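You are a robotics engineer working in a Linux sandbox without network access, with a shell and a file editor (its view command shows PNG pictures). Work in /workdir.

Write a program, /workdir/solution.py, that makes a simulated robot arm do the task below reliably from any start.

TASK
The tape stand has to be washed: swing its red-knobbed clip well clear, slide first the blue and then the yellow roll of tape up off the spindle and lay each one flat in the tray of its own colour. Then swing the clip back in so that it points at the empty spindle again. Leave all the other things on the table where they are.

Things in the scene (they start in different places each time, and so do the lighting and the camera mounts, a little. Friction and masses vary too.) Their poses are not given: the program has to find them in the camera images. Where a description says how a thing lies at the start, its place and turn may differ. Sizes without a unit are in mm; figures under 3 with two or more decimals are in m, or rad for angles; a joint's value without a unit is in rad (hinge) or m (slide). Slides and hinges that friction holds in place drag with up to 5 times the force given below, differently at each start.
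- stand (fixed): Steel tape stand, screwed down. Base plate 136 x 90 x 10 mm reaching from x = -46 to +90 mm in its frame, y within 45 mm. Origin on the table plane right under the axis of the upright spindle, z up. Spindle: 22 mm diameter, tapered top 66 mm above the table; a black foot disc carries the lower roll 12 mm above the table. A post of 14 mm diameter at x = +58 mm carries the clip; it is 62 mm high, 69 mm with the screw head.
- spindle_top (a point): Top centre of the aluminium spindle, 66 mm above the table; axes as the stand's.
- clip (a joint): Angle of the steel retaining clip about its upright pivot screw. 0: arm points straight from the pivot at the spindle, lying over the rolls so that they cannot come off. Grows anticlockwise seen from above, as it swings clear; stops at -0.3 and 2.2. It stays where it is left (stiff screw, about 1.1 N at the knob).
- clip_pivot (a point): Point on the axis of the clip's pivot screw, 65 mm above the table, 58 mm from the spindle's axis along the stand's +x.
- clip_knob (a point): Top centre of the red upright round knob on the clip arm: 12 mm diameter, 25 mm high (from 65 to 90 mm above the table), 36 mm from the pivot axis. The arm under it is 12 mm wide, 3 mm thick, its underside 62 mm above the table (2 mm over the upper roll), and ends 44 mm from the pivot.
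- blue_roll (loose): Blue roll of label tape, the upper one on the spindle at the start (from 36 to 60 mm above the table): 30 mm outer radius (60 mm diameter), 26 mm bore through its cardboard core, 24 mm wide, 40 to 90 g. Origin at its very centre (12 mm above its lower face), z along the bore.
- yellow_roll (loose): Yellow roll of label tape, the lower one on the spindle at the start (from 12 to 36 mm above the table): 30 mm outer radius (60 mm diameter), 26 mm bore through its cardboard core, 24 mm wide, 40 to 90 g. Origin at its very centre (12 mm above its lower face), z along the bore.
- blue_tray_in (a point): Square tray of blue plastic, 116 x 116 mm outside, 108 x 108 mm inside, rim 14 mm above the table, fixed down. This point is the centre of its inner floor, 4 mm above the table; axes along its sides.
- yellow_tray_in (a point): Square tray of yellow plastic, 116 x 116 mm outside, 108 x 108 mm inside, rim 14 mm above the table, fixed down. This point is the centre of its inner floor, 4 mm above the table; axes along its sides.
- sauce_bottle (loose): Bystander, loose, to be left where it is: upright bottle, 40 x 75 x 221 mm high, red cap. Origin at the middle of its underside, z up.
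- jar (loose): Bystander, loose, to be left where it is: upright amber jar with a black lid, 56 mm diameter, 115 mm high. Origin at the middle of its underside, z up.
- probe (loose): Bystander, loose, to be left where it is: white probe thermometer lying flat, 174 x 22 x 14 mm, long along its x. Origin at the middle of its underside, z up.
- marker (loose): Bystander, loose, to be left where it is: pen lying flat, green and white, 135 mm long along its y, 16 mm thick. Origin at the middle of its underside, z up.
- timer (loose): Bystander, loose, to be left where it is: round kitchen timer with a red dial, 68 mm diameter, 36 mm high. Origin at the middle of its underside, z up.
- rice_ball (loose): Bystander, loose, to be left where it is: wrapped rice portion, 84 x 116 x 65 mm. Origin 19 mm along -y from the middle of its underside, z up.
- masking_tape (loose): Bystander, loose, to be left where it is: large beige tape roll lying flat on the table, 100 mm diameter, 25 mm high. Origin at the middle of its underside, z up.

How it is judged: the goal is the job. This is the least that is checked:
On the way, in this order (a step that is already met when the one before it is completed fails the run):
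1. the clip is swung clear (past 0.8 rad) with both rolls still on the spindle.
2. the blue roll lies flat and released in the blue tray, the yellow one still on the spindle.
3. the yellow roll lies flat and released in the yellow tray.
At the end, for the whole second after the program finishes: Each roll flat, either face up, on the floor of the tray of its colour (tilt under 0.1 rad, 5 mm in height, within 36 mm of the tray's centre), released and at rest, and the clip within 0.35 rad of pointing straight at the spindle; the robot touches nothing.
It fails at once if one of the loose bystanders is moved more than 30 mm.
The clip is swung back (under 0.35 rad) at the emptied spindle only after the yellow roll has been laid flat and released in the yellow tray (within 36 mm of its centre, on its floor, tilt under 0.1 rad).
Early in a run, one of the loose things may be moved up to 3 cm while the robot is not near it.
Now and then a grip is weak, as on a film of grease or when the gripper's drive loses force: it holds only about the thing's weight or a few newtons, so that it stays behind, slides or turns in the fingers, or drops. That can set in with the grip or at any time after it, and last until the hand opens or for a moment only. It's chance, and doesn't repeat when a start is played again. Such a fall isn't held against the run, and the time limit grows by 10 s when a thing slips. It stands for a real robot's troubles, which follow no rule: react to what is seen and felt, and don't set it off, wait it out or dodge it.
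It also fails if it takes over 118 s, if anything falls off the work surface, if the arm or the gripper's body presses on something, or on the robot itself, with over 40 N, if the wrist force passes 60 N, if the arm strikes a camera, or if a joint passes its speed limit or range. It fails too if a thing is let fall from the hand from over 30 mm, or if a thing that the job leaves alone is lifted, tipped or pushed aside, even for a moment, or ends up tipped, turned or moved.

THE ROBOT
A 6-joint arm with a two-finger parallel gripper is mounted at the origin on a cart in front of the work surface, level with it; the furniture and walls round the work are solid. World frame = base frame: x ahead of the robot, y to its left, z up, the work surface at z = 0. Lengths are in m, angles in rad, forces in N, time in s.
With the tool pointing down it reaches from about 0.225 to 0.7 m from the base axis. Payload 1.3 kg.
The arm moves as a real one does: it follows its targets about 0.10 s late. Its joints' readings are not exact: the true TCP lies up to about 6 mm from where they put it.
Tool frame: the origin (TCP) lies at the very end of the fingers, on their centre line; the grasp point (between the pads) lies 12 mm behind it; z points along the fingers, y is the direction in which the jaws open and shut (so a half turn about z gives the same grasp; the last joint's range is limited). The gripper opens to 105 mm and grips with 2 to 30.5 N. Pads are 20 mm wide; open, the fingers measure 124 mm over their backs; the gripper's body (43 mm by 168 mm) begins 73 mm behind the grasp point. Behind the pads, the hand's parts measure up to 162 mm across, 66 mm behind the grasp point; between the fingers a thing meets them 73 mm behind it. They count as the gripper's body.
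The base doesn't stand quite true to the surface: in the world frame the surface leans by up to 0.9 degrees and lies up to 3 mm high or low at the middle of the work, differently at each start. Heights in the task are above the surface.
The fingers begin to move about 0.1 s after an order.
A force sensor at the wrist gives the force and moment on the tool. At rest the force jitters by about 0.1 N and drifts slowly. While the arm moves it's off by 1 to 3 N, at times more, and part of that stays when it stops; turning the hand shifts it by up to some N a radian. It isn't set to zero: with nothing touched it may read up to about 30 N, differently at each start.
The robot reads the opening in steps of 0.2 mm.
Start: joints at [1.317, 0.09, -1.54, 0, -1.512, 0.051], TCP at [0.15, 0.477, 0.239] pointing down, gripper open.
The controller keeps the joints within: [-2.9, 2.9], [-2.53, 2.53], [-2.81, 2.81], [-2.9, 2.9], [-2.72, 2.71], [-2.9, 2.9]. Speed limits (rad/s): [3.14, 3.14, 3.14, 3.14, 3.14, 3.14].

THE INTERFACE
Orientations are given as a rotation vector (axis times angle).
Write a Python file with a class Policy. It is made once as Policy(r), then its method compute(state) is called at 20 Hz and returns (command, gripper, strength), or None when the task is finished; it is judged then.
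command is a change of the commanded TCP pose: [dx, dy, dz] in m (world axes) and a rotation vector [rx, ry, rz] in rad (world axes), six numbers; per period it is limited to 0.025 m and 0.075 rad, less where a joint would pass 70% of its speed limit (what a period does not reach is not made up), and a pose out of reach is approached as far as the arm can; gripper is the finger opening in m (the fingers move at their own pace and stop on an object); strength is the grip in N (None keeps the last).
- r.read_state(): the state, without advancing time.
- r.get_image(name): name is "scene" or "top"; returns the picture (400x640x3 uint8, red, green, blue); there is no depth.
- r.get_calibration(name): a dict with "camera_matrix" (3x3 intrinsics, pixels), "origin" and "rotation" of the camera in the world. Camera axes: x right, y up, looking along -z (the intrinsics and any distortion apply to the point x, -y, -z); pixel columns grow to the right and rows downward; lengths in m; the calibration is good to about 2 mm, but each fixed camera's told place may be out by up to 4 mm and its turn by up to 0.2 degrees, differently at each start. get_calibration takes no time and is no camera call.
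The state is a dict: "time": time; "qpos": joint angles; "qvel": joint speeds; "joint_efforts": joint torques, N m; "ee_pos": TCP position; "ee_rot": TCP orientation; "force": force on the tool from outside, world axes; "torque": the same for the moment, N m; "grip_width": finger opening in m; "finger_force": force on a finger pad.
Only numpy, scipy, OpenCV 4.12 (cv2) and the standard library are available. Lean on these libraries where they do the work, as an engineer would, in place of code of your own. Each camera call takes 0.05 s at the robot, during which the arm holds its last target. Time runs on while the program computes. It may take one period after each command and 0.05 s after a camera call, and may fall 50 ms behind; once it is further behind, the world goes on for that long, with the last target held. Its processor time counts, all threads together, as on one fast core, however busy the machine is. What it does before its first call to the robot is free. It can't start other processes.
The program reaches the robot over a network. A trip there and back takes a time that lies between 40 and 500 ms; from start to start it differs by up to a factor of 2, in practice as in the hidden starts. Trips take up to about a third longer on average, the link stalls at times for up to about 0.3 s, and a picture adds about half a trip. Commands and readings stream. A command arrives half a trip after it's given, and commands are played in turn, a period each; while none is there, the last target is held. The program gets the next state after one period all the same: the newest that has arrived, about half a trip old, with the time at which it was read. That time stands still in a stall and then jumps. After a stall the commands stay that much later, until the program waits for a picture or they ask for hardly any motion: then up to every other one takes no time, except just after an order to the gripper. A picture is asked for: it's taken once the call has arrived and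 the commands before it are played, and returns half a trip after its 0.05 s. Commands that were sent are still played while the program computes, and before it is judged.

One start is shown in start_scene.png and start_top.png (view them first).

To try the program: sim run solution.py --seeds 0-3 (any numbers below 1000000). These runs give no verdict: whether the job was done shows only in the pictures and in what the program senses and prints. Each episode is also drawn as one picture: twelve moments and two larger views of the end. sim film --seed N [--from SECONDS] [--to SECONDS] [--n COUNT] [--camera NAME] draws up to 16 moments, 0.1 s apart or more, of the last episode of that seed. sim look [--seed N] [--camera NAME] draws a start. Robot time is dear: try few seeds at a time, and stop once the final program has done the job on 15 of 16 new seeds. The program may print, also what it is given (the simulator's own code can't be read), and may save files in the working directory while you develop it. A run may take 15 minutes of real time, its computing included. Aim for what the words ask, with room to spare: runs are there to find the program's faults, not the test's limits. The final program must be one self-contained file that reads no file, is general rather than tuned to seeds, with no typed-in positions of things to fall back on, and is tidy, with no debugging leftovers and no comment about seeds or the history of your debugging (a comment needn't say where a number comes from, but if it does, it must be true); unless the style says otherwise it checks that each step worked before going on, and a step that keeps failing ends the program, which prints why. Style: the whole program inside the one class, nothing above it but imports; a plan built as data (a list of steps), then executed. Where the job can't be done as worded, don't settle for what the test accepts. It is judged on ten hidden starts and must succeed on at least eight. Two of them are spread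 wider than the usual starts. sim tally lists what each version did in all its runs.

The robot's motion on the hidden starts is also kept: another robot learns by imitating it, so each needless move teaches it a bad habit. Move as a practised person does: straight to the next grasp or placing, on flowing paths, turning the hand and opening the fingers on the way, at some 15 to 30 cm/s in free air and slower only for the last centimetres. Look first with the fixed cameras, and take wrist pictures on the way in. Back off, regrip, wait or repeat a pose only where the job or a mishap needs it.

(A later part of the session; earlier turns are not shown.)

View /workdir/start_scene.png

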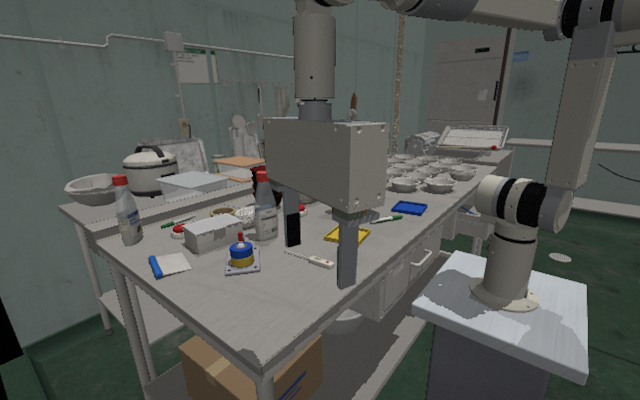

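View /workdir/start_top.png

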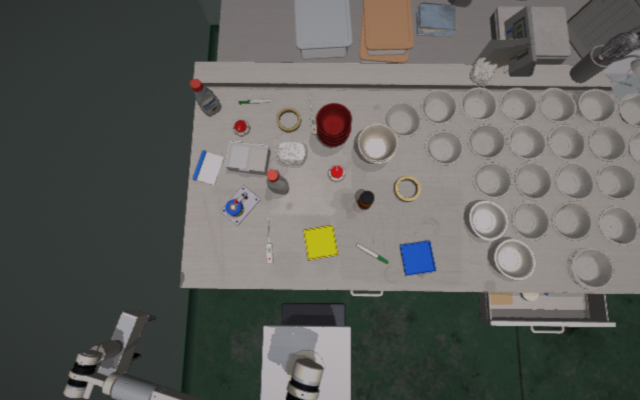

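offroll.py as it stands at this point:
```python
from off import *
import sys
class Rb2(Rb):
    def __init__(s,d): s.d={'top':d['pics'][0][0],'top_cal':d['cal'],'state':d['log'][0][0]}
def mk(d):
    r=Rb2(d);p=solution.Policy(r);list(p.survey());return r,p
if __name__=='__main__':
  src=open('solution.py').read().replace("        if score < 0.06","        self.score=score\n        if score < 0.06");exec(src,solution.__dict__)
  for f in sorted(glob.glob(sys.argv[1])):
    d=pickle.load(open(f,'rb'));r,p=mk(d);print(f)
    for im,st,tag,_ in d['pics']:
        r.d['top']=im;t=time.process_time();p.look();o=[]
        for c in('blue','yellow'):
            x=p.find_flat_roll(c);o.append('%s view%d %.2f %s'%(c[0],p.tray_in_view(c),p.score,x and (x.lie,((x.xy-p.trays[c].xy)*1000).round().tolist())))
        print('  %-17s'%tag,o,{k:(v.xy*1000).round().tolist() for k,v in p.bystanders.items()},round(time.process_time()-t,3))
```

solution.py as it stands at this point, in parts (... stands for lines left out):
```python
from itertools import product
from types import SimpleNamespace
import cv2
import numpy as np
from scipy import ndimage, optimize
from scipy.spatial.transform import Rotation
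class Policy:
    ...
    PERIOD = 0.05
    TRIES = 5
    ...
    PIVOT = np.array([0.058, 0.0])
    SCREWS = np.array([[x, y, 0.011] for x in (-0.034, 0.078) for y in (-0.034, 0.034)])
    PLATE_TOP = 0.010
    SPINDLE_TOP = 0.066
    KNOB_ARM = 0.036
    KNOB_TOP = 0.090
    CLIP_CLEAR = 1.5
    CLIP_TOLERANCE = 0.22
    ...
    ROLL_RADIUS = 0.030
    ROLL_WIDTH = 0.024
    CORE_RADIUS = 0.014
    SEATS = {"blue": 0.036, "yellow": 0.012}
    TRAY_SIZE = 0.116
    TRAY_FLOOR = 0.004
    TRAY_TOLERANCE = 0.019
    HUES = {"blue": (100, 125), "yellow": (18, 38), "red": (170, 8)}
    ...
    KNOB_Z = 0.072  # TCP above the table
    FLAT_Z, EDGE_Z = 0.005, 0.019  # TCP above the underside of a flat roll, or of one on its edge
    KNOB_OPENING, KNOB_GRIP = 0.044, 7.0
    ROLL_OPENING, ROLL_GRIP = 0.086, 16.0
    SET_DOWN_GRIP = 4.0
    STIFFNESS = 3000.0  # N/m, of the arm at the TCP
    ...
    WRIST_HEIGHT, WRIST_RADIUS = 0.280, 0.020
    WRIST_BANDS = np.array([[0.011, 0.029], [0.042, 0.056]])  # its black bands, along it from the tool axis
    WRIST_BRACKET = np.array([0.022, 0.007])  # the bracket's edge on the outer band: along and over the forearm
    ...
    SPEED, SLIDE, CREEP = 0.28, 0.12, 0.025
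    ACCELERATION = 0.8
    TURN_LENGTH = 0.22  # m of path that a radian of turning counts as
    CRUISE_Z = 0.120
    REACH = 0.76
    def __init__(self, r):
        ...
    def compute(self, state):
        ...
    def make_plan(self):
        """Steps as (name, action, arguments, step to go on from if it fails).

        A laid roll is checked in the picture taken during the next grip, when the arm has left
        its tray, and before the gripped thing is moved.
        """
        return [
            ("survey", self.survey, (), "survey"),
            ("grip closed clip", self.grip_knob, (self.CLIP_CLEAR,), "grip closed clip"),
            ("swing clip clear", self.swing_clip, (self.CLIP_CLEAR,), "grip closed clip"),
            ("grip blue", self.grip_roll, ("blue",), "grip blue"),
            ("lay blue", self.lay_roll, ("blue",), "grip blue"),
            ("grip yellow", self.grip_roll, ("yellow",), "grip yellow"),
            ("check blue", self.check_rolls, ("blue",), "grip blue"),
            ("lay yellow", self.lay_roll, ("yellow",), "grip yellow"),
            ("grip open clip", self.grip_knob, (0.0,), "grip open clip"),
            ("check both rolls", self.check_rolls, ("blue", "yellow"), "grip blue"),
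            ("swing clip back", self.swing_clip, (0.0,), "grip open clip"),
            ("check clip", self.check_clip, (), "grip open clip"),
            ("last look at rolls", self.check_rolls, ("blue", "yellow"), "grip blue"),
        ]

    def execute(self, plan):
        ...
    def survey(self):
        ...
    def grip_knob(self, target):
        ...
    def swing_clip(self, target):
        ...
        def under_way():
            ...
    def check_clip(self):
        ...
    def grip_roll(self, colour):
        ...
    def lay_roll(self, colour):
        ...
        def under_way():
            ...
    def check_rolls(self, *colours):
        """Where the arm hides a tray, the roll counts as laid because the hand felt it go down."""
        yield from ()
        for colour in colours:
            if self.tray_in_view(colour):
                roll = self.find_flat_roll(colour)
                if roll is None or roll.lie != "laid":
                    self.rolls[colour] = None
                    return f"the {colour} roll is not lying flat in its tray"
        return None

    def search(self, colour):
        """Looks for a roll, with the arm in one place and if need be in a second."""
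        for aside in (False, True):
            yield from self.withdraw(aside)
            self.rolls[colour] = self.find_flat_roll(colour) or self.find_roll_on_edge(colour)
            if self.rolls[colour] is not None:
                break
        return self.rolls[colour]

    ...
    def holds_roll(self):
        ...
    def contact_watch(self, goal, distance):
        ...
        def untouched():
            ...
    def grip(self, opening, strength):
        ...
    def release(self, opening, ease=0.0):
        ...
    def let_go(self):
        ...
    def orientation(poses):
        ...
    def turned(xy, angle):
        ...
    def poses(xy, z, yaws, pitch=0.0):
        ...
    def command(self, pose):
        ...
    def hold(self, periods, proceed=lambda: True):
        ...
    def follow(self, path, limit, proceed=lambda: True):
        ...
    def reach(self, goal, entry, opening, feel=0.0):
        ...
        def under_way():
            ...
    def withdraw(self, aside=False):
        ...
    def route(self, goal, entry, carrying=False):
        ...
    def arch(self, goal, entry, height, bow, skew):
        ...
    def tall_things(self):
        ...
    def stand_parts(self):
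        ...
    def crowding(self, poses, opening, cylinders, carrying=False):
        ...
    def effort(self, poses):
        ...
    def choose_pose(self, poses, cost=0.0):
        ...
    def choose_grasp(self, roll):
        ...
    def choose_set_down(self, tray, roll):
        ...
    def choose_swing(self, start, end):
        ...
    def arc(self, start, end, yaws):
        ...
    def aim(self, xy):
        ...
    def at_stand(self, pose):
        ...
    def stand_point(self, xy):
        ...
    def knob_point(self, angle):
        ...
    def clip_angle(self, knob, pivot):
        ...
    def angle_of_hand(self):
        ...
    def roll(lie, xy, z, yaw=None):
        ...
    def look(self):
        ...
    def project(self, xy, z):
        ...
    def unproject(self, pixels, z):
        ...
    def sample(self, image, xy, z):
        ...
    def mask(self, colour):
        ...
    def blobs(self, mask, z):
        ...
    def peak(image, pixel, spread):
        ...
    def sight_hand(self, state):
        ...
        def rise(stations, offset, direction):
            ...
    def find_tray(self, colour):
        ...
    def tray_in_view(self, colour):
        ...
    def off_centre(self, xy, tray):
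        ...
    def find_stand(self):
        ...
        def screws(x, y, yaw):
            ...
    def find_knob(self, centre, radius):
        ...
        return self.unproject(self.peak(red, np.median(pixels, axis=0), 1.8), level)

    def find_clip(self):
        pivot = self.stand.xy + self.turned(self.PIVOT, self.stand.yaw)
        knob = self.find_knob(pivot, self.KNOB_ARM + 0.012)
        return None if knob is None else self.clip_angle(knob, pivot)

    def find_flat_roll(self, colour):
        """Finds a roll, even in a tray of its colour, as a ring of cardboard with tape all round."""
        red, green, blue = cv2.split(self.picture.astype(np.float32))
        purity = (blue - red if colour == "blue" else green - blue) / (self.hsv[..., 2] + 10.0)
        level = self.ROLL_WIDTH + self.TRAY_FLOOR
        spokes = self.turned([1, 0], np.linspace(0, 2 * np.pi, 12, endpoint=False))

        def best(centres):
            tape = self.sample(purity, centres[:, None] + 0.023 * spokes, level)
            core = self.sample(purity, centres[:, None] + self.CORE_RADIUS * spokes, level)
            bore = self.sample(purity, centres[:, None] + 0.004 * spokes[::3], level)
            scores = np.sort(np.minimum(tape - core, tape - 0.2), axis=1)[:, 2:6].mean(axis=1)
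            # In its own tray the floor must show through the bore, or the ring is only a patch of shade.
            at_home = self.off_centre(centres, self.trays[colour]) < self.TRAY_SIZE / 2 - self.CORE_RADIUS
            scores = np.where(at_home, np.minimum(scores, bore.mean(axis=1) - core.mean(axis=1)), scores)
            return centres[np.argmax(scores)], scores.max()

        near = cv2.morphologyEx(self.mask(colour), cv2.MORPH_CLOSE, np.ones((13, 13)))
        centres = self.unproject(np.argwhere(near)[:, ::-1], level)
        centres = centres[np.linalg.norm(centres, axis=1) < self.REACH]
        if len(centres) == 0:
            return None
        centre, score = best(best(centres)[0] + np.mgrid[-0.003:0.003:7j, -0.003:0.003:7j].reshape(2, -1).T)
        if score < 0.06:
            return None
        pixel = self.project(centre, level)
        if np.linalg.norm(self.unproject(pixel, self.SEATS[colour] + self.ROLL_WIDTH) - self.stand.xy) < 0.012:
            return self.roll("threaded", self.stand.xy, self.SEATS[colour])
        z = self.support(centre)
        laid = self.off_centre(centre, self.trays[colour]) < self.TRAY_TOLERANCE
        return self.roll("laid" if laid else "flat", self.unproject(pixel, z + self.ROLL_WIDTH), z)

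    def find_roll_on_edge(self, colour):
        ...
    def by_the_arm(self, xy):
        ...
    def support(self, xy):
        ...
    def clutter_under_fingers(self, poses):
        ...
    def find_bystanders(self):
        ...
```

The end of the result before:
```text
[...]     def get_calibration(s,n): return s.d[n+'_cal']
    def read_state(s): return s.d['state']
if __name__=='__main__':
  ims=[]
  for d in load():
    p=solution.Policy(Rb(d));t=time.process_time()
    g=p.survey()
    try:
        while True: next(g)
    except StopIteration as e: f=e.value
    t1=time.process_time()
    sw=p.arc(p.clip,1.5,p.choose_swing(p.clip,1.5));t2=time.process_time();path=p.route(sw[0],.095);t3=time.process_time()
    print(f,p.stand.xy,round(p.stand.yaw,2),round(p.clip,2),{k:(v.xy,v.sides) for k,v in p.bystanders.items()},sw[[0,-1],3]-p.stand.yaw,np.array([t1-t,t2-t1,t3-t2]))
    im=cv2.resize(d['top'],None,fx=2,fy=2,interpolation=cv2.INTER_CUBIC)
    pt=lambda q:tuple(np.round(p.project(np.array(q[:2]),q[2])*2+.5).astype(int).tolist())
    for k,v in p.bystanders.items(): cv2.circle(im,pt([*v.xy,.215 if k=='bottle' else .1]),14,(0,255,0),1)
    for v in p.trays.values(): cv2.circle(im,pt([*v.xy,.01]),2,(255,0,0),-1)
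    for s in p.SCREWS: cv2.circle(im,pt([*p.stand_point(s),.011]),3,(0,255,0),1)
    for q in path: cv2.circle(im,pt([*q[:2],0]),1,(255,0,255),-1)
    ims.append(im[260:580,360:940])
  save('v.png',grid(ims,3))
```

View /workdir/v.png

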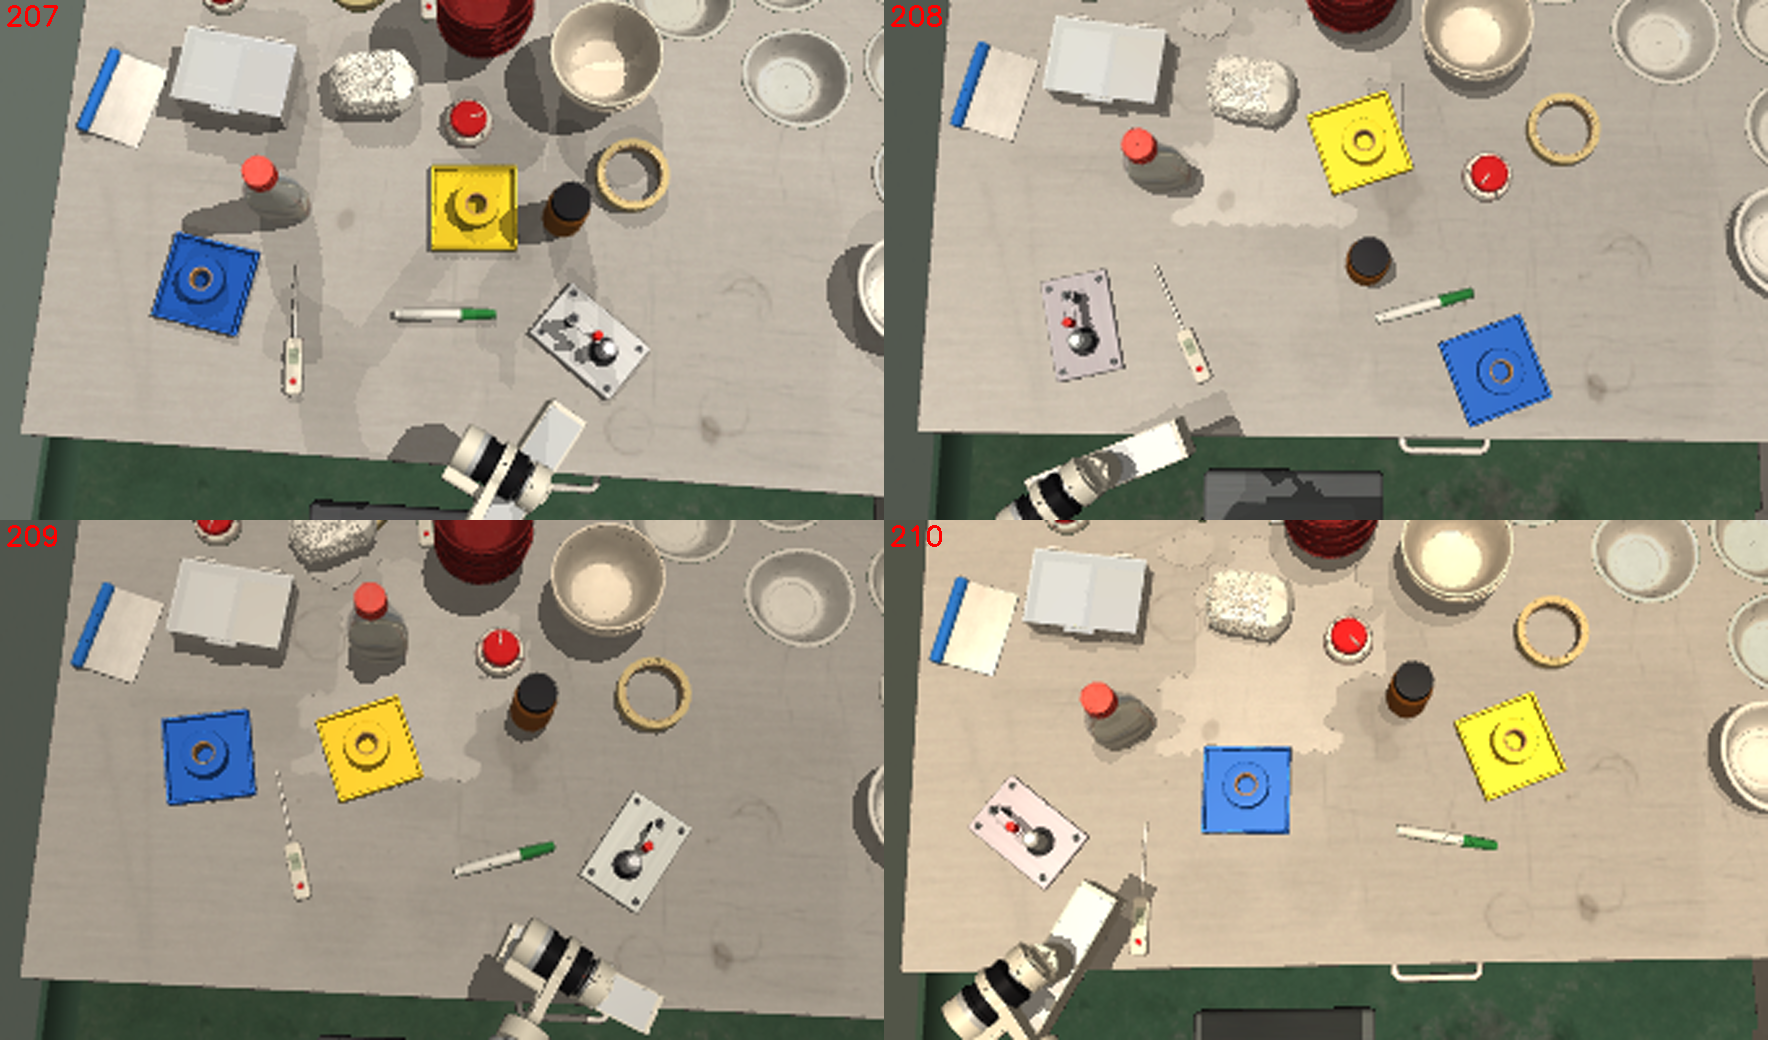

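```bash
cd /workdir && cat > crops.py <<'E'
from offroll import *
ims=[];data=[]
for f in sorted(glob.glob('logs/*.pkl')):
    d=pickle.load(open(f,'rb'))
    try: r,p=mk(d)
    except Exception as e: print(f,e);continue
    for k,(im,st,tag,_) in enumerate(d['pics']):
        r.d['top']=im;p.look()
        if k in (0,) or tag.startswith(('grip open','check clip')) or f[5] in 'ghi' and k>3:
          if p.tray_in_view('yellow'):
            x=p.find_flat_roll('yellow')
            u,v=p.project(p.trays['yellow'].xy,.028).round().astype(int)
            c=cv2.resize(im[v-20:v+20,u-20:u+20],None,fx=4,fy=4,interpolation=cv2.INTER_NEAREST)
            cv2.putText(c,f[5:12]+' %d %s'%(k,x and x.lie[:2]),(2,12),0,.42,(0,0,255),1)
            if k>0: ims.append(c)
save('v.png',grid(ims,11));print(len(ims))
E
python3 crops.py
```

View /workdir/v.png

```text
85
```

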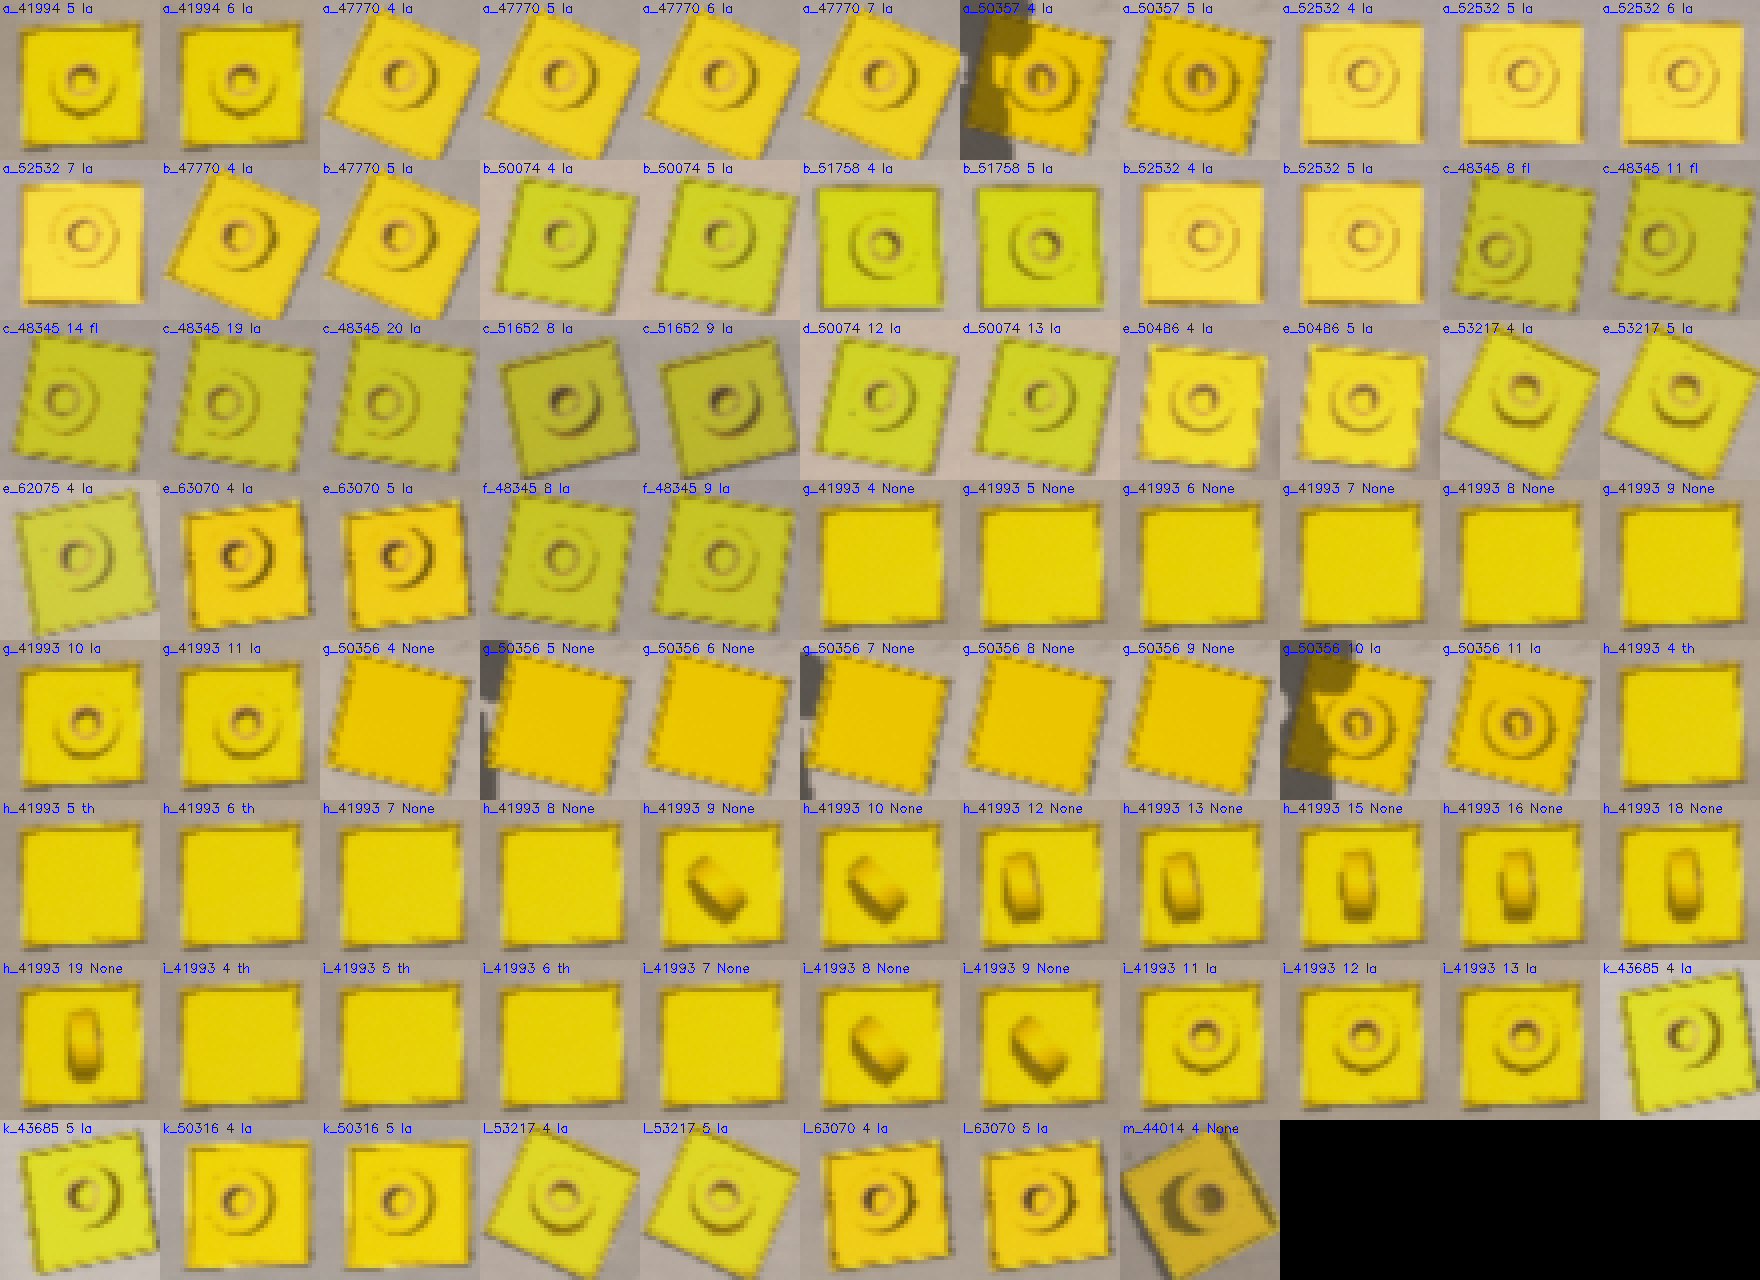

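```bash
cd /workdir && cat > chan.py <<'E'
from offroll import *
ims=[]
for f,k in [('m_44014',4),('k_43685',4),('b_52532',4),('c_51652',8),('g_50356',10),('e_62075',4),('h_41993',9),('h_41993',12),('h_41993',16),('i_41993',8)]:
    d=pickle.load(open('logs/%s.pkl'%f,'rb'));r,p=mk(d);im=d['pics'][k][0]
    u,v=p.project(p.trays['yellow'].xy,.028).round().astype(int)
    c=im[v-14:v+14,u-14:u+14].astype(float);R,G,B=c[...,0],c[...,1],c[...,2]
    m=np.median(c.reshape(-1,3),axis=0);print(f,m)
    g=lambda x:np.repeat(np.clip(x,0,255)[...,None],3,2)
    row=[c,g(128+3*(B-m[2])),g(128+500*((G-B)/(R+10)-(m[1]-m[2])/(m[0]+10))),g(128+1000*((R-G)/(R-B+5)-(m[0]-m[1])/(m[0]-m[2]+5))),g(128+1.5*(G-m[1]))]
    ims.append(cv2.resize(np.vstack(row).astype('u1'),None,fx=6,fy=6,interpolation=cv2.INTER_NEAREST))
save('v.png',np.hstack(ims))
E
python3 chan.py
```

View /workdir/v.png

```text
m_44014 [201. 167.  41.]
k_43685 [222. 219.  44.]
b_52532 [246. 220.  66.]
c_51652 [184. 179.  47.]
g_50356 [215.  174.5   2. ]
e_62075 [207. 205.  64.]
h_41993 [231. 208.   6.]
h_41993 [231. 207.   6.]
h_41993 [230. 206.   6.]
i_41993 [231. 208.   6.]
```

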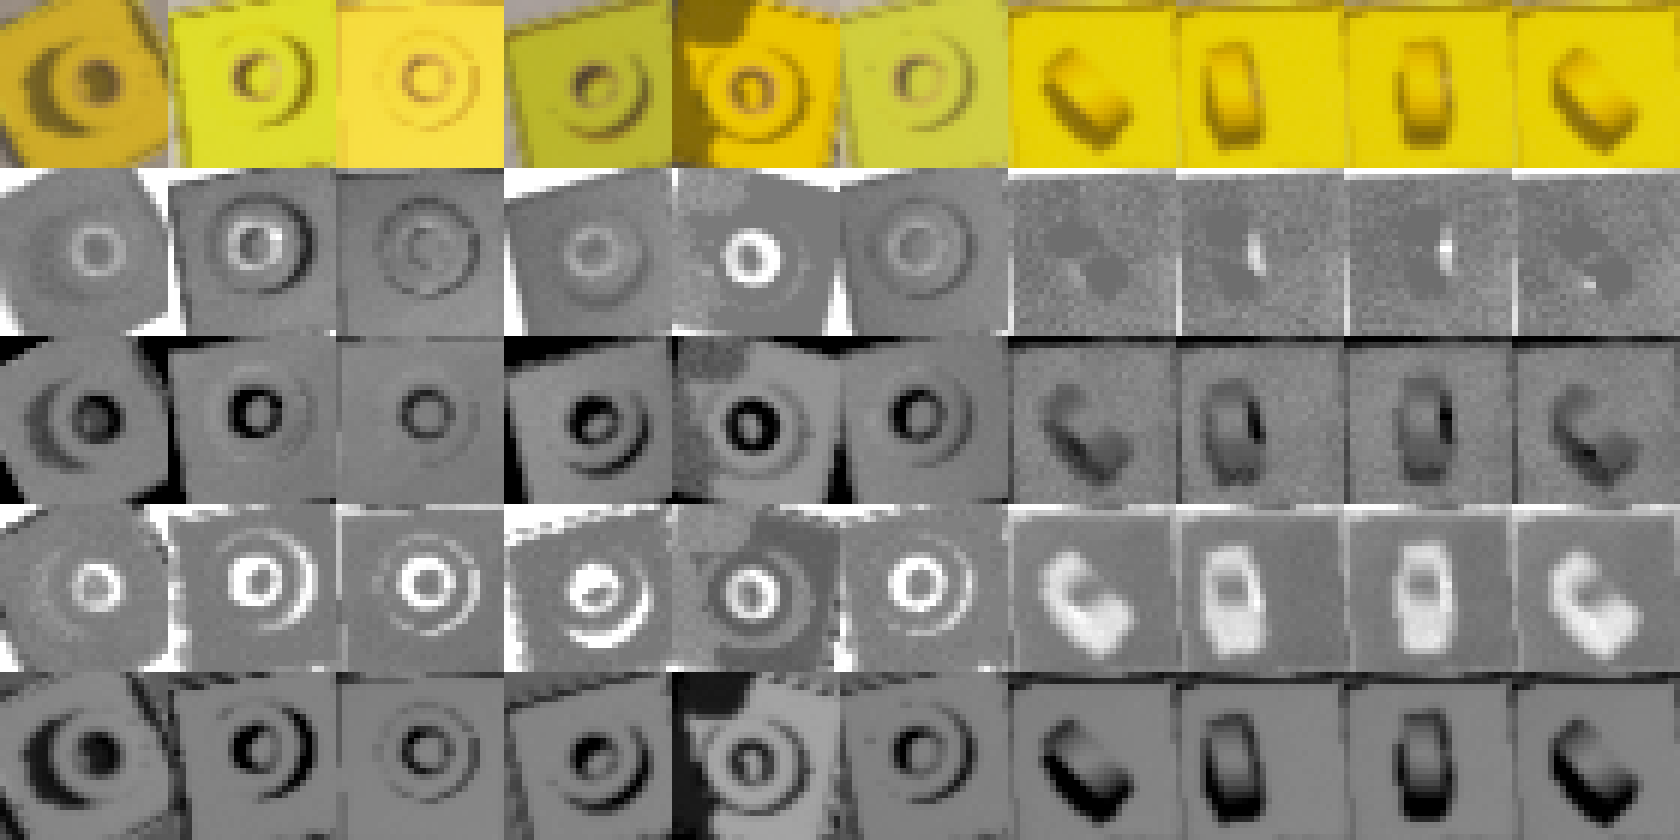

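```bash
cd /workdir && cat > ringset.py <<'E'
from offroll import *
S=[]
for f in sorted(glob.glob('logs/*.pkl')):
    d=pickle.load(open(f,'rb'));r,p=mk(d)
    for k,(im,st,tag,_) in enumerate(d['pics']):
        r.d['top']=im;p.look()
        for c in ('blue','yellow'):
            if not p.tray_in_view(c): continue
            x=p.find_flat_roll(c);t=p.trays[c]
            u,v=p.project(t.xy,.028);sc=np.linalg.norm(p.project(t.xy+[.01,0],.028)-[u,v])/10
            crop=cv2.getRectSubPix(im,(41,41),(round(u),round(v)))
            lab='flat' if x and p.off_centre(x.xy,t)<.04 else 'no'
            if f[5]=='m' and k==4: lab='flat'
            if lab=='no':
                a=cv2.getRectSubPix(d['pics'][0][0],(41,41),(round(u),round(v)))
                lab='edge' if (cv2.absdiff(a,crop)[14:27,14:27].max(2)>25).sum()>8 else 'empty'
            S.append((c,lab,f[5:12]+'_%d'%k,crop,sc))
for f in sorted(glob.glob('pics/film_7[38]_2*.png')):
    im=cv2.imread(f)[675:,:600,::-1].copy();h=cv2.cvtColor(im,cv2.COLOR_RGB2HSV)
    for c,(lo,hi) in (('blue',(100,125)),('yellow',(18,38))):
        m=((h[...,0]>=lo)&(h[...,0]<=hi)&(h[...,1]>130)).astype('u1')
        cn=max(cv2.findContours(m,cv2.RETR_EXTERNAL,cv2.CHAIN_APPROX_NONE)[0],key=cv2.contourArea);(u,v),s,_=cv2.minAreaRect(cn)
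        crop=cv2.GaussianBlur(cv2.getRectSubPix(im,(49,49),(round(u),round(v))),(0,0),.55)
        S.append((c,'flat',f[-7:-4],cv2.resize(crop,(41,41),interpolation=cv2.INTER_AREA),np.mean(s)/116*41/49*1.03))
pickle.dump(S,open('ringset.pk','wb'))
from collections import Counter;print(Counter((s[0],s[1]) for s in S),np.percentile([s[4] for s in S],[0,50,100]))
ims=[cv2.resize(s[3],None,fx=3,fy=3,interpolation=0) for s in S if s[1]=='edge' or len(s[2])==3]
save('v.png',grid(ims,12))
E
python3 ringset.py
```

View /workdir/v.png

```text
Counter({('yellow', 'empty'): 142, ('blue', 'flat'): 125, ('blue', 'empty'): 107, ('yellow', 'flat'): 71, ('yellow', 'edge'): 12, ('blue', 'edge'): 4}) [0.238 0.264 0.277]
```

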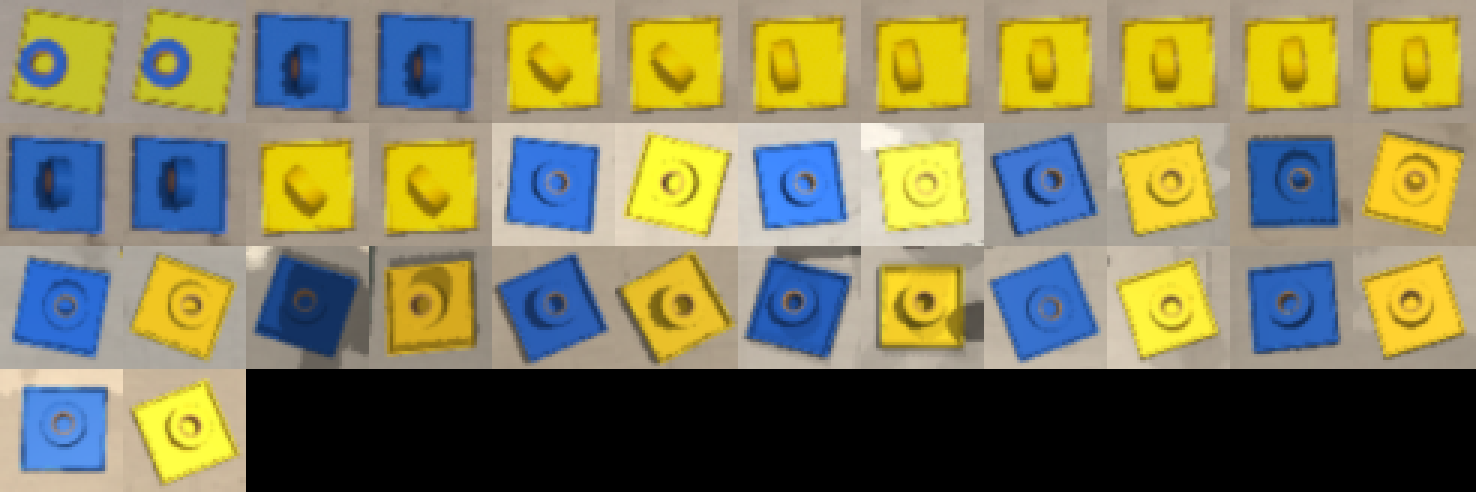

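```bash
cd /workdir && cat > ringeval.py <<'E'
import pickle,numpy as np,cv2
from scipy import ndimage
np.set_printoptions(precision=3,suppress=True,linewidth=200)
S=pickle.load(open('ringset.pk','rb'))
S=[s for s in S if not(s[1]=='edge' and s[2].startswith('c_'))]
S=[s for i,s in enumerate(S) if s[1]!='empty' or i%3==0]
T={'id':lambda x:x,'dim':lambda x:x*.6,'bright':lambda x:x*1.2,'haze':lambda x:x*.8+30,'warm':lambda x:x*[1.1,1,.85],'cool':lambda x:x*[.88,1,1.12]}
a=np.linspace(0,2*np.pi,12,endpoint=False);sp=np.c_[np.cos(a),np.sin(a)]
C=np.mgrid[-20:20.1:1.5,-20:20.1:1.5].reshape(2,-1).T
def smp(im,p,sc): return ndimage.map_coordinates(im,np.moveaxis(p*sc+20,-1,0),order=1)
def feats(c,im):
    R,G,B=cv2.split(im);V=im.max(2)
    if c=='blue': return dict(p=(B-R)/(V+10),h=(B-R)/(V+10),q=(B-R)/(V+10),q2=(B-R)/(V+10),v=V)
    return dict(p=(G-B)/(V+10),h=(G-B)/(R-B+10),q=(G-1.5*B)/(V+10),q2=(G-2*B)/(V+10),v=V)
def score(c,im,sc):
    F=feats(c,im);o={}
    g=lambda k:(smp(F[k],C[:,None]+23*sp,sc),smp(F[k],C[:,None]+14*sp,sc),smp(F[k],C[:,None]+4*sp[::3],sc))
    X={k:g(k) for k in F}
    ring=lambda k:np.sort(X[k][0]-X[k][1],1)[:,2:6].mean(1)
    ring0=lambda k:np.sort(X[k][0]-X[k][1],1)[:,0:4].mean(1)
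    bore=lambda k:X[k][2].mean(1)-X[k][1].mean(1)
    bmax=lambda k:X[k][2].max(1)-X[k][1].mean(1)
    dark=(X['v'][1].mean(1)-X['v'][2].mean(1))/X['v'][0].mean(1)
    o['A']=np.minimum(ring('p'),bore('p'))
    o['ringonly']=ring('p');o['ring0']=ring0('p');o['ringh']=ring('h');o['ring0h']=ring0('h');o['ringq']=ring('q');o['ring0q']=ring0('q');o['ringq2']=ring('q2')
    o['B']=np.minimum(ring('p'),np.maximum(bore('p'),bore('h')))
    o['H']=np.minimum(ring('h'),bore('h'))
    o['ph']=np.minimum(ring('p'),bore('h'))
    o['Q']=np.minimum(ring('q'),bore('q'));o['Q2']=np.minimum(ring('q2'),bore('q2'))
    o['dark']=np.minimum(ring('p'),np.maximum(bore('p'),dark))
    o['shade']=np.minimum(ring('p'),bore('p')+.3*np.maximum(dark,0))
    return {k:v.max() for k,v in o.items()}
for c in('yellow','blue'):
  res={}
  for s in S:
    if s[0]!=c: continue
    for n,f in T.items():
        for k,v in score(c,np.clip(f(s[3].astype('f4')),0,255).astype('f4'),s[4]).items(): res.setdefault(k,[]).append((s[1],n,s[2],v))
  print(c)
  for k,v in res.items():
    fl=sorted((x[3],x[1],x[2]) for x in v if x[0]=='flat');fi=[x for x in fl if x[1]=='id']
    print('%-9s flat id'%k,np.array([x[0] for x in fi[:4]]),fi[0][2],'aug',np.array([x[0] for x in fl[:12:3]]),fl[0][1:],'edge %.3f %.3f empty %.3f'%(max(x[3] for x in v if x[:2]==('edge','id')),max(x[3] for x in v if x[0]=='edge'),max(x[3] for x in v if x[0]=='empty')))
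E
python3 ringeval.py
```

```text
yellow
A         flat id [0.027 0.046 0.091 0.095] f_48345_6 aug [0.019 0.025 0.029 0.043] ('haze', 'm_44014_4') edge 0.033 0.069 empty 0.007
ringonly  flat id [0.027 0.095 0.097 0.105] f_48345_6 aug [0.021 0.027 0.049 0.079] ('warm', 'f_48345_6') edge 0.068 0.096 empty 0.010
ring0     flat id [0.01  0.076 0.079 0.082] f_48345_6 aug [0.002 0.01  0.028 0.06 ] ('haze', 'f_48345_6') edge 0.028 0.029 empty 0.004
ringh     flat id [0.018 0.064 0.067 0.073] f_48345_6 aug [0.016 0.018 0.025 0.066] ('warm', 'f_48345_6') edge 0.095 0.151 empty 0.004
ring0h    flat id [0.002 0.042 0.046 0.048] f_48345_6 aug [0.002 0.002 0.004 0.039] ('warm', 'f_48345_6') edge 0.031 0.038 empty 0.002
ringq     flat id [0.039 0.114 0.128 0.129] f_48345_6 aug [0.028 0.039 0.064 0.099] ('haze', 'f_48345_6') edge 0.094 0.105 empty 0.015
ring0q    flat id [0.017 0.095 0.103 0.104] f_48345_6 aug [0.006 0.016 0.046 0.078] ('haze', 'f_48345_6') edge 0.023 0.024 empty 0.005
ringq2    flat id [0.058 0.135 0.147 0.147] f_48345_6 aug [0.036 0.058 0.076 0.118] ('haze', 'f_48345_6') edge 0.124 0.127 empty 0.020
B         flat id [0.027 0.046 0.091 0.095] f_48345_6 aug [0.021 0.027 0.036 0.046] ('warm', 'f_48345_6') edge 0.057 0.069 empty 0.007
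H         flat id [0.018 0.039 0.061 0.061] f_48345_6 aug [0.016 0.018 0.025 0.036] ('warm', 'f_48345_6') edge 0.095 0.151 empty 0.003
ph        flat id [0.027 0.039 0.064 0.073] f_48345_6 aug [0.021 0.027 0.03  0.039] ('warm', 'f_48345_6') edge 0.057 0.068 empty 0.004
Q         flat id [0.036 0.064 0.114 0.122] f_48345_6 aug [0.022 0.034 0.046 0.058] ('haze', 'm_44014_4') edge 0.039 0.069 empty 0.010
Q2        flat id [0.047 0.082 0.135 0.147] f_48345_6 aug [0.025 0.044 0.063 0.076] ('haze', 'm_44014_4') edge 0.050 0.069 empty 0.013
dark      flat id [0.027 0.091 0.095 0.105] f_48345_6 aug [0.021 0.027 0.043 0.079] ('warm', 'f_48345_6') edge 0.034 0.069 empty 0.007
shade     flat id [0.027 0.091 0.095 0.104] f_48345_6 aug [0.021 0.027 0.043 0.069] ('warm', 'f_48345_6') edge 0.033 0.069 empty 0.007
blue
A         flat id [0.278 0.283 0.297 0.299] m_44014_3 aug [0.206 0.224 0.239 0.245] ('haze', 'm_44014_3') edge 0.009 0.019 empty 0.003
ringonly  flat id [0.297 0.299 0.3   0.306] e_62075_3 aug [0.237 0.244 0.246 0.251] ('cool', 'e_62075_3') edge 0.021 0.041 empty 0.005
ring0     flat id [0.24  0.24  0.241 0.247] e_62075_5 aug [0.191 0.197 0.198 0.201] ('cool', 'e_62075_5') edge 0.006 0.023 empty 0.002
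ringh     flat id [0.297 0.299 0.3   0.306] e_62075_3 aug [0.237 0.244 0.246 0.251] ('cool', 'e_62075_3') edge 0.021 0.041 empty 0.005
ring0h    flat id [0.24  0.24  0.241 0.247] e_62075_5 aug [0.191 0.197 0.198 0.201] ('cool', 'e_62075_5') edge 0.006 0.023 empty 0.002
ringq     flat id [0.297 0.299 0.3   0.306] e_62075_3 aug [0.237 0.244 0.246 0.251] ('cool', 'e_62075_3') edge 0.021 0.041 empty 0.005
ring0q    flat id [0.24  0.24  0.241 0.247] e_62075_5 aug [0.191 0.197 0.198 0.201] ('cool', 'e_62075_5') edge 0.006 0.023 empty 0.002
ringq2    flat id [0.297 0.299 0.3   0.306] e_62075_3 aug [0.237 0.244 0.246 0.251] ('cool', 'e_62075_3') edge 0.021 0.041 empty 0.005
B         flat id [0.278 0.283 0.297 0.299] m_44014_3 aug [0.206 0.224 0.239 0.245] ('haze', 'm_44014_3') edge 0.009 0.019 empty 0.003
H         flat id [0.278 0.283 0.297 0.299] m_44014_3 aug [0.206 0.224 0.239 0.245] ('haze', 'm_44014_3') edge 0.009 0.019 empty 0.003
ph        flat id [0.278 0.283 0.297 0.299] m_44014_3 aug [0.206 0.224 0.239 0.245] ('haze', 'm_44014_3') edge 0.009 0.019 empty 0.003
Q         flat id [0.278 0.283 0.297 0.299] m_44014_3 aug [0.206 0.224 0.239 0.245] ('haze', 'm_44014_3') edge 0.009 0.019 empty 0.003
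Q2        flat id [0.278 0.283 0.297 0.299] m_44014_3 aug [0.206 0.224 0.239 0.245] ('haze', 'm_44014_3') edge 0.009 0.019 empty 0.003
dark      flat id [0.278 0.283 0.297 0.299] m_44014_3 aug [0.206 0.224 0.239 0.245] ('haze', 'm_44014_3') edge 0.021 0.041 empty 0.003
shade     flat id [0.293 0.296 0.297 0.299] m_44014_3 aug [0.214 0.237 0.239 0.245] ('haze', 'm_44014_3') edge 0.009 0.029 empty 0.003
/workdir/ringeval.py:14: RuntimeWarning: divide by zero encountered in divide
  return dict(p=(G-B)/(V+10),h=(G-B)/(R-B+10),q=(G-1.5*B)/(V+10),q2=(G-2*B)/(V+10),v=V)
```

```bash
cd /workdir && cp solution.py prev.py && python3 - <<'E'
s=open('solution.py').read()
s=s.replace('''        purity = (blue - red if colour == "blue" else green - blue) / (self.hsv[..., 2] + 10.0)
''','''        own, opposite = (blue, red) if colour == "blue" else (green, blue)
        purity = (own - 1.5 * opposite) / (self.hsv[..., 2] + 10.0)
''')
a=s.index('            bore = self.sample(purity');b=s.index('            return centres[np.argmax(scores)]')
s=s[:a]+'''            # The weakest spokes count: a patch of shade does not close into a ring.
            scores = np.sort(np.minimum(tape - core, tape - 0.1), axis=1)[:, :4].mean(axis=1)
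'''+s[b:]
s=s.replace("if score < 0.06:","if score < 0.045:")
open('solution.py','w').write(s)
E
cat > cmp.py <<'E'
from offroll import *
def ld(f,t):
    g={};exec(open(f).read().replace("        if score < "+t,"        self.score=score\n        if score < "+t),g);return g['Policy']
N,O=ld('solution.py','0.045'),ld('prev.py','0.06')
T={'id':lambda x:x,'dim':lambda x:x*.6,'bright':lambda x:x*1.2,'haze':lambda x:x*.8+30,'warm':lambda x:x*[1.1,1,.85],'cool':lambda x:x*[.88,1,1.12]}
st={}
for f in sorted(glob.glob('logs/*.pkl')):
    d=pickle.load(open(f,'rb'));r=Rb2(d);n=N(r);o=O(r);list(n.survey());list(o.survey())
    for k,(im,_,tag,_) in enumerate(d['pics']):
      if k==0: continue
      ref={}
      for tn,t in T.items():
        r.d['top']=np.clip(t(im.astype(float)),0,255).astype('u1');n.picture=r.d['top'];n.hsv=cv2.cvtColor(n.picture,cv2.COLOR_RGB2HSV)
        if tn=='id': o.look()
        for c in('blue','yellow'):
            x=n.find_flat_roll(c)
            if tn=='id':
                y=o.find_flat_roll(c);ref[c]=y and y.lie
                if (x and x.lie)!=(y and y.lie) or x and np.linalg.norm(x.xy-y.xy)>.003: print(f,k,tag,c,'new',x and (x.lie,x.xy),round(n.score,3),'old',y and (y.lie,y.xy),round(o.score,3))
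                if x and not y: ref[c]=x.lie
            st.setdefault((c,str(ref[c]),tn=='id'),[]).append((round(float(n.score),3),f[5:12],k,tn))
for k,v in sorted(st.items()):
    v.sort();print(k,len(v),v[::-1][:3] if k[1]=='None' else v[:3])
E
python3 cmp.py
```

```text
logs/a_52532.pkl 1 grip closed clip blue new None 0.001 old ('threaded', array([0.525, 0.342])) 0.333
logs/b_52532.pkl 1 grip closed clip blue new None 0.001 old ('threaded', array([0.525, 0.342])) 0.309
logs/d_50074.pkl 2 grip blue blue new None -0.001 old ('threaded', array([ 0.501, -0.352])) 0.127
logs/d_50074.pkl 4 grip blue blue new None 0.001 old ('threaded', array([ 0.501, -0.352])) 0.181
logs/e_62075.pkl 1 grip closed clip blue new None 0.001 old ('threaded', array([0.621, 0.118])) 0.275
logs/e_62075.pkl 5 check clip yellow new None 0.026 old ('laid', array([0.425, 0.27 ])) 0.105
logs/e_63070.pkl 1 grip closed clip blue new None 0.001 old ('threaded', array([0.631, 0.045])) 0.171
logs/g_50356.pkl 2 grip closed clip blue new None 0.001 old ('threaded', array([ 0.504, -0.097])) 0.498
logs/g_50356.pkl 4 grip closed clip blue new None 0.003 old ('threaded', array([ 0.504, -0.097])) 0.498
logs/g_50356.pkl 6 grip closed clip blue new None 0.003 old ('threaded', array([ 0.504, -0.097])) 0.498
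logs/i_41993.pkl 8 grip open clip yellow new ('flat', array([0.559, 0.085])) 0.046 old None 0.017
logs/i_41993.pkl 9 grip yellow yellow new ('flat', array([0.559, 0.086])) 0.045 old None 0.019
logs/l_63070.pkl 1 grip closed clip blue new None 0.001 old ('threaded', array([0.631, 0.045])) 0.166
logs/m_44014.pkl 1 grip closed clip blue new None 0.0 old ('threaded', array([0.44, 0.38])) 0.407
logs/m_44014.pkl 4 grip open clip yellow new ('laid', array([ 0.407, -0.316])) 0.172 old None 0.05
('blue', 'None', False) 300 [(0.033, 'h_41993', 4, 'haze'), (0.029, 'i_41993', 4, 'haze'), (0.029, 'i_41993', 3, 'haze')]
('blue', 'None', True) 60 [(0.009, 'i_41993', 3, 'id'), (0.009, 'h_41993', 4, 'id'), (0.006, 'h_41993', 3, 'id')]
('blue', 'flat', False) 15 [(0.164, 'c_51652', 3, 'warm'), (0.172, 'c_51652', 3, 'haze'), (0.309, 'c_51652', 3, 'dim')]
('blue', 'flat', True) 3 [(0.321, 'c_51652', 3, 'id'), (0.499, 'c_48345', 3, 'id'), (0.501, 'f_48345', 3, 'id')]
('blue', 'laid', False) 570 [(0.11, 'e_62075', 3, 'warm'), (0.11, 'e_62075', 5, 'warm'), (0.111, 'e_62075', 4, 'warm')]
('blue', 'laid', True) 114 [(0.28, 'e_62075', 3, 'id'), (0.28, 'e_62075', 5, 'id'), (0.281, 'e_62075', 4, 'id')]
('blue', 'threaded', False) 115 [(0.0, 'a_41994', 1, 'haze'), (-0.0, 'd_50074', 2, 'bright'), (-0.0, 'd_50074', 2, 'cool')]
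('blue', 'threaded', True) 23 [(-0.001, 'd_50074', 2, 'id'), (0.0, 'm_44014', 1, 'id'), (0.001, 'a_52532', 1, 'id')]
('yellow', 'None', False) 600 [(0.064, 'h_41993', 10, 'bright'), (0.059, 'h_41993', 9, 'bright'), (0.045, 'h_41993', 10, 'dim')]
('yellow', 'None', True) 120 [(0.042, 'h_41993', 10, 'id'), (0.041, 'h_41993', 9, 'id'), (0.019, 'h_41993', 15, 'id')]
('yellow', 'flat', False) 60 [(0.038, 'i_41993', 8, 'cool'), (0.039, 'i_41993', 9, 'cool'), (0.043, 'i_41993', 9, 'warm')]
('yellow', 'flat', True) 12 [(0.045, 'i_41993', 9, 'id'), (0.046, 'i_41993', 8, 'id'), (0.15, 'c_48345', 6, 'id')]
('yellow', 'laid', False) 260 [(0.02, 'e_62075', 5, 'warm'), (0.024, 'e_62075', 5, 'haze'), (0.026, 'e_62075', 5, 'dim')]
('yellow', 'laid', True) 52 [(0.026, 'e_62075', 5, 'id'), (0.104, 'b_52532', 5, 'id'), (0.106, 'b_52532', 4, 'id')]
('yellow', 'threaded', False) 80 [(0.186, 'c_51652', 3, 'haze'), (0.188, 'c_51652', 4, 'haze'), (0.241, 'd_50074', 10, 'warm')]
('yellow', 'threaded', True) 16 [(0.289, 'd_50074', 10, 'id'), (0.291, 'c_51652', 4, 'id'), (0.294, 'c_51652', 3, 'id')]
```

```bash
cd /workdir && python3 - <<'E'
s=open('solution.py').read()
s=s.replace("if score < 0.045:","if score < contrast:")
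s=s.replace('''    def find_flat_roll(self, colour):
        """Finds a roll, even in a tray of its colour, as a ring of cardboard with tape all round."""
''','''    def find_roll(self, colour):
        """A faint ring counts only if the roll is not seen standing on its edge."""
        return self.find_flat_roll(colour, 0.07) or self.find_roll_on_edge(colour) or self.find_flat_roll(colour, 0.03)

    def find_flat_roll(self, colour, contrast):
        """Finds a roll, even in a tray of its colour, as a ring of cardboard with tape all round."""
''')
s=s.replace("roll = self.find_flat_roll(colour)\n","roll = self.find_roll(colour)\n")
s=s.replace("self.find_flat_roll(colour) or self.find_roll_on_edge(colour)\n","self.find_roll(colour)\n")
open('solution.py','w').write(s)
E
grep -n "find_roll\|find_flat" solution.py; awk 'length>120' solution.py
cat > cmp2.py <<'E'
from offroll import *
from collections import Counter
g={};exec(open('prev.py').read(),g);O=g['Policy'];N=solution.Policy
T={'id':lambda x:x,'dim':lambda x:x*.6,'bright':lambda x:x*1.2,'haze':lambda x:x*.8+30,'warm':lambda x:x*[1.1,1,.85],'cool':lambda x:x*[.88,1,1.12]}
cnt=Counter()
for f in sorted(glob.glob('logs/*.pkl')):
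    d=pickle.load(open(f,'rb'));r=Rb2(d);n=N(r);o=O(r);list(n.survey());list(o.survey())
    for k,(im,_,tag,pose) in enumerate(d['pics']):
      if k==0: continue
      n.pose=o.pose=pose;r.d['top']=im;o.look()
      for c in('blue','yellow'):
        if n.at_stand(pose) and not o.tray_in_view(c): continue
        y=o.find_flat_roll(c) or o.find_roll_on_edge(c)
        if n.at_stand(pose) and (y is None or y.lie=='threaded') and f[5]!='m': continue
        for tn,t in T.items():
            ap=lambda im:np.clip(t(im.astype(float)),0,255).astype('u1')
            n.picture=ap(im);n.first_picture=ap(d['pics'][0][0]);n.hsv=cv2.cvtColor(n.picture,cv2.COLOR_RGB2HSV)
            x=n.find_roll(c);a,b=x and x.lie,y and y.lie;cnt[c,b,a]+=1
            if a!=b and tn=='id' or a!=b and b in('laid','on edge'): print(f,k,tag,c,tn,b,'->',a,o.tray_in_view(c))
for k,v in cnt.items(): print(k,v)
E
python3 cmp2.py
```

```text
266:                roll = self.find_roll(colour)
276:            self.rolls[colour] = self.find_roll(colour)
692:    def find_roll(self, colour):
694:        return self.find_flat_roll(colour, 0.07) or self.find_roll_on_edge(colour) or self.find_flat_roll(colour, 0.03)
696:    def find_flat_roll(self, colour, contrast):
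726:    def find_roll_on_edge(self, colour):
logs/e_62075.pkl 5 check clip yellow id laid -> None False
logs/e_62075.pkl 5 check clip yellow dim laid -> None False
logs/e_62075.pkl 5 check clip yellow bright laid -> None False
logs/e_62075.pkl 5 check clip yellow haze laid -> None False
logs/e_62075.pkl 5 check clip yellow warm laid -> None False
logs/g_50356.pkl 2 grip closed clip blue id threaded -> None True
logs/g_50356.pkl 4 grip closed clip blue id threaded -> None True
logs/g_50356.pkl 6 grip closed clip blue id threaded -> None True
logs/i_41993.pkl 8 grip open clip yellow bright on edge -> flat True
logs/i_41993.pkl 9 grip yellow yellow bright on edge -> flat True
logs/m_44014.pkl 1 grip closed clip blue id threaded -> None True
logs/m_44014.pkl 4 grip open clip yellow id None -> laid True
('blue', 'laid', 'laid') 684
('yellow', 'laid', 'laid') 301
('blue', 'flat', 'flat') 18
('yellow', 'threaded', 'threaded') 96
('blue', None, None) 42
('yellow', 'flat', 'flat') 57
('yellow', None, None) 132
('yellow', 'flat', 'laid') 3
('blue', 'threaded', 'threaded') 26
('blue', 'on edge', 'on edge') 36
('yellow', 'laid', None) 5
('blue', 'threaded', None) 28
('yellow', 'on edge', 'on edge') 58
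('yellow', 'on edge', 'flat') 2
('yellow', None, 'laid') 6
```

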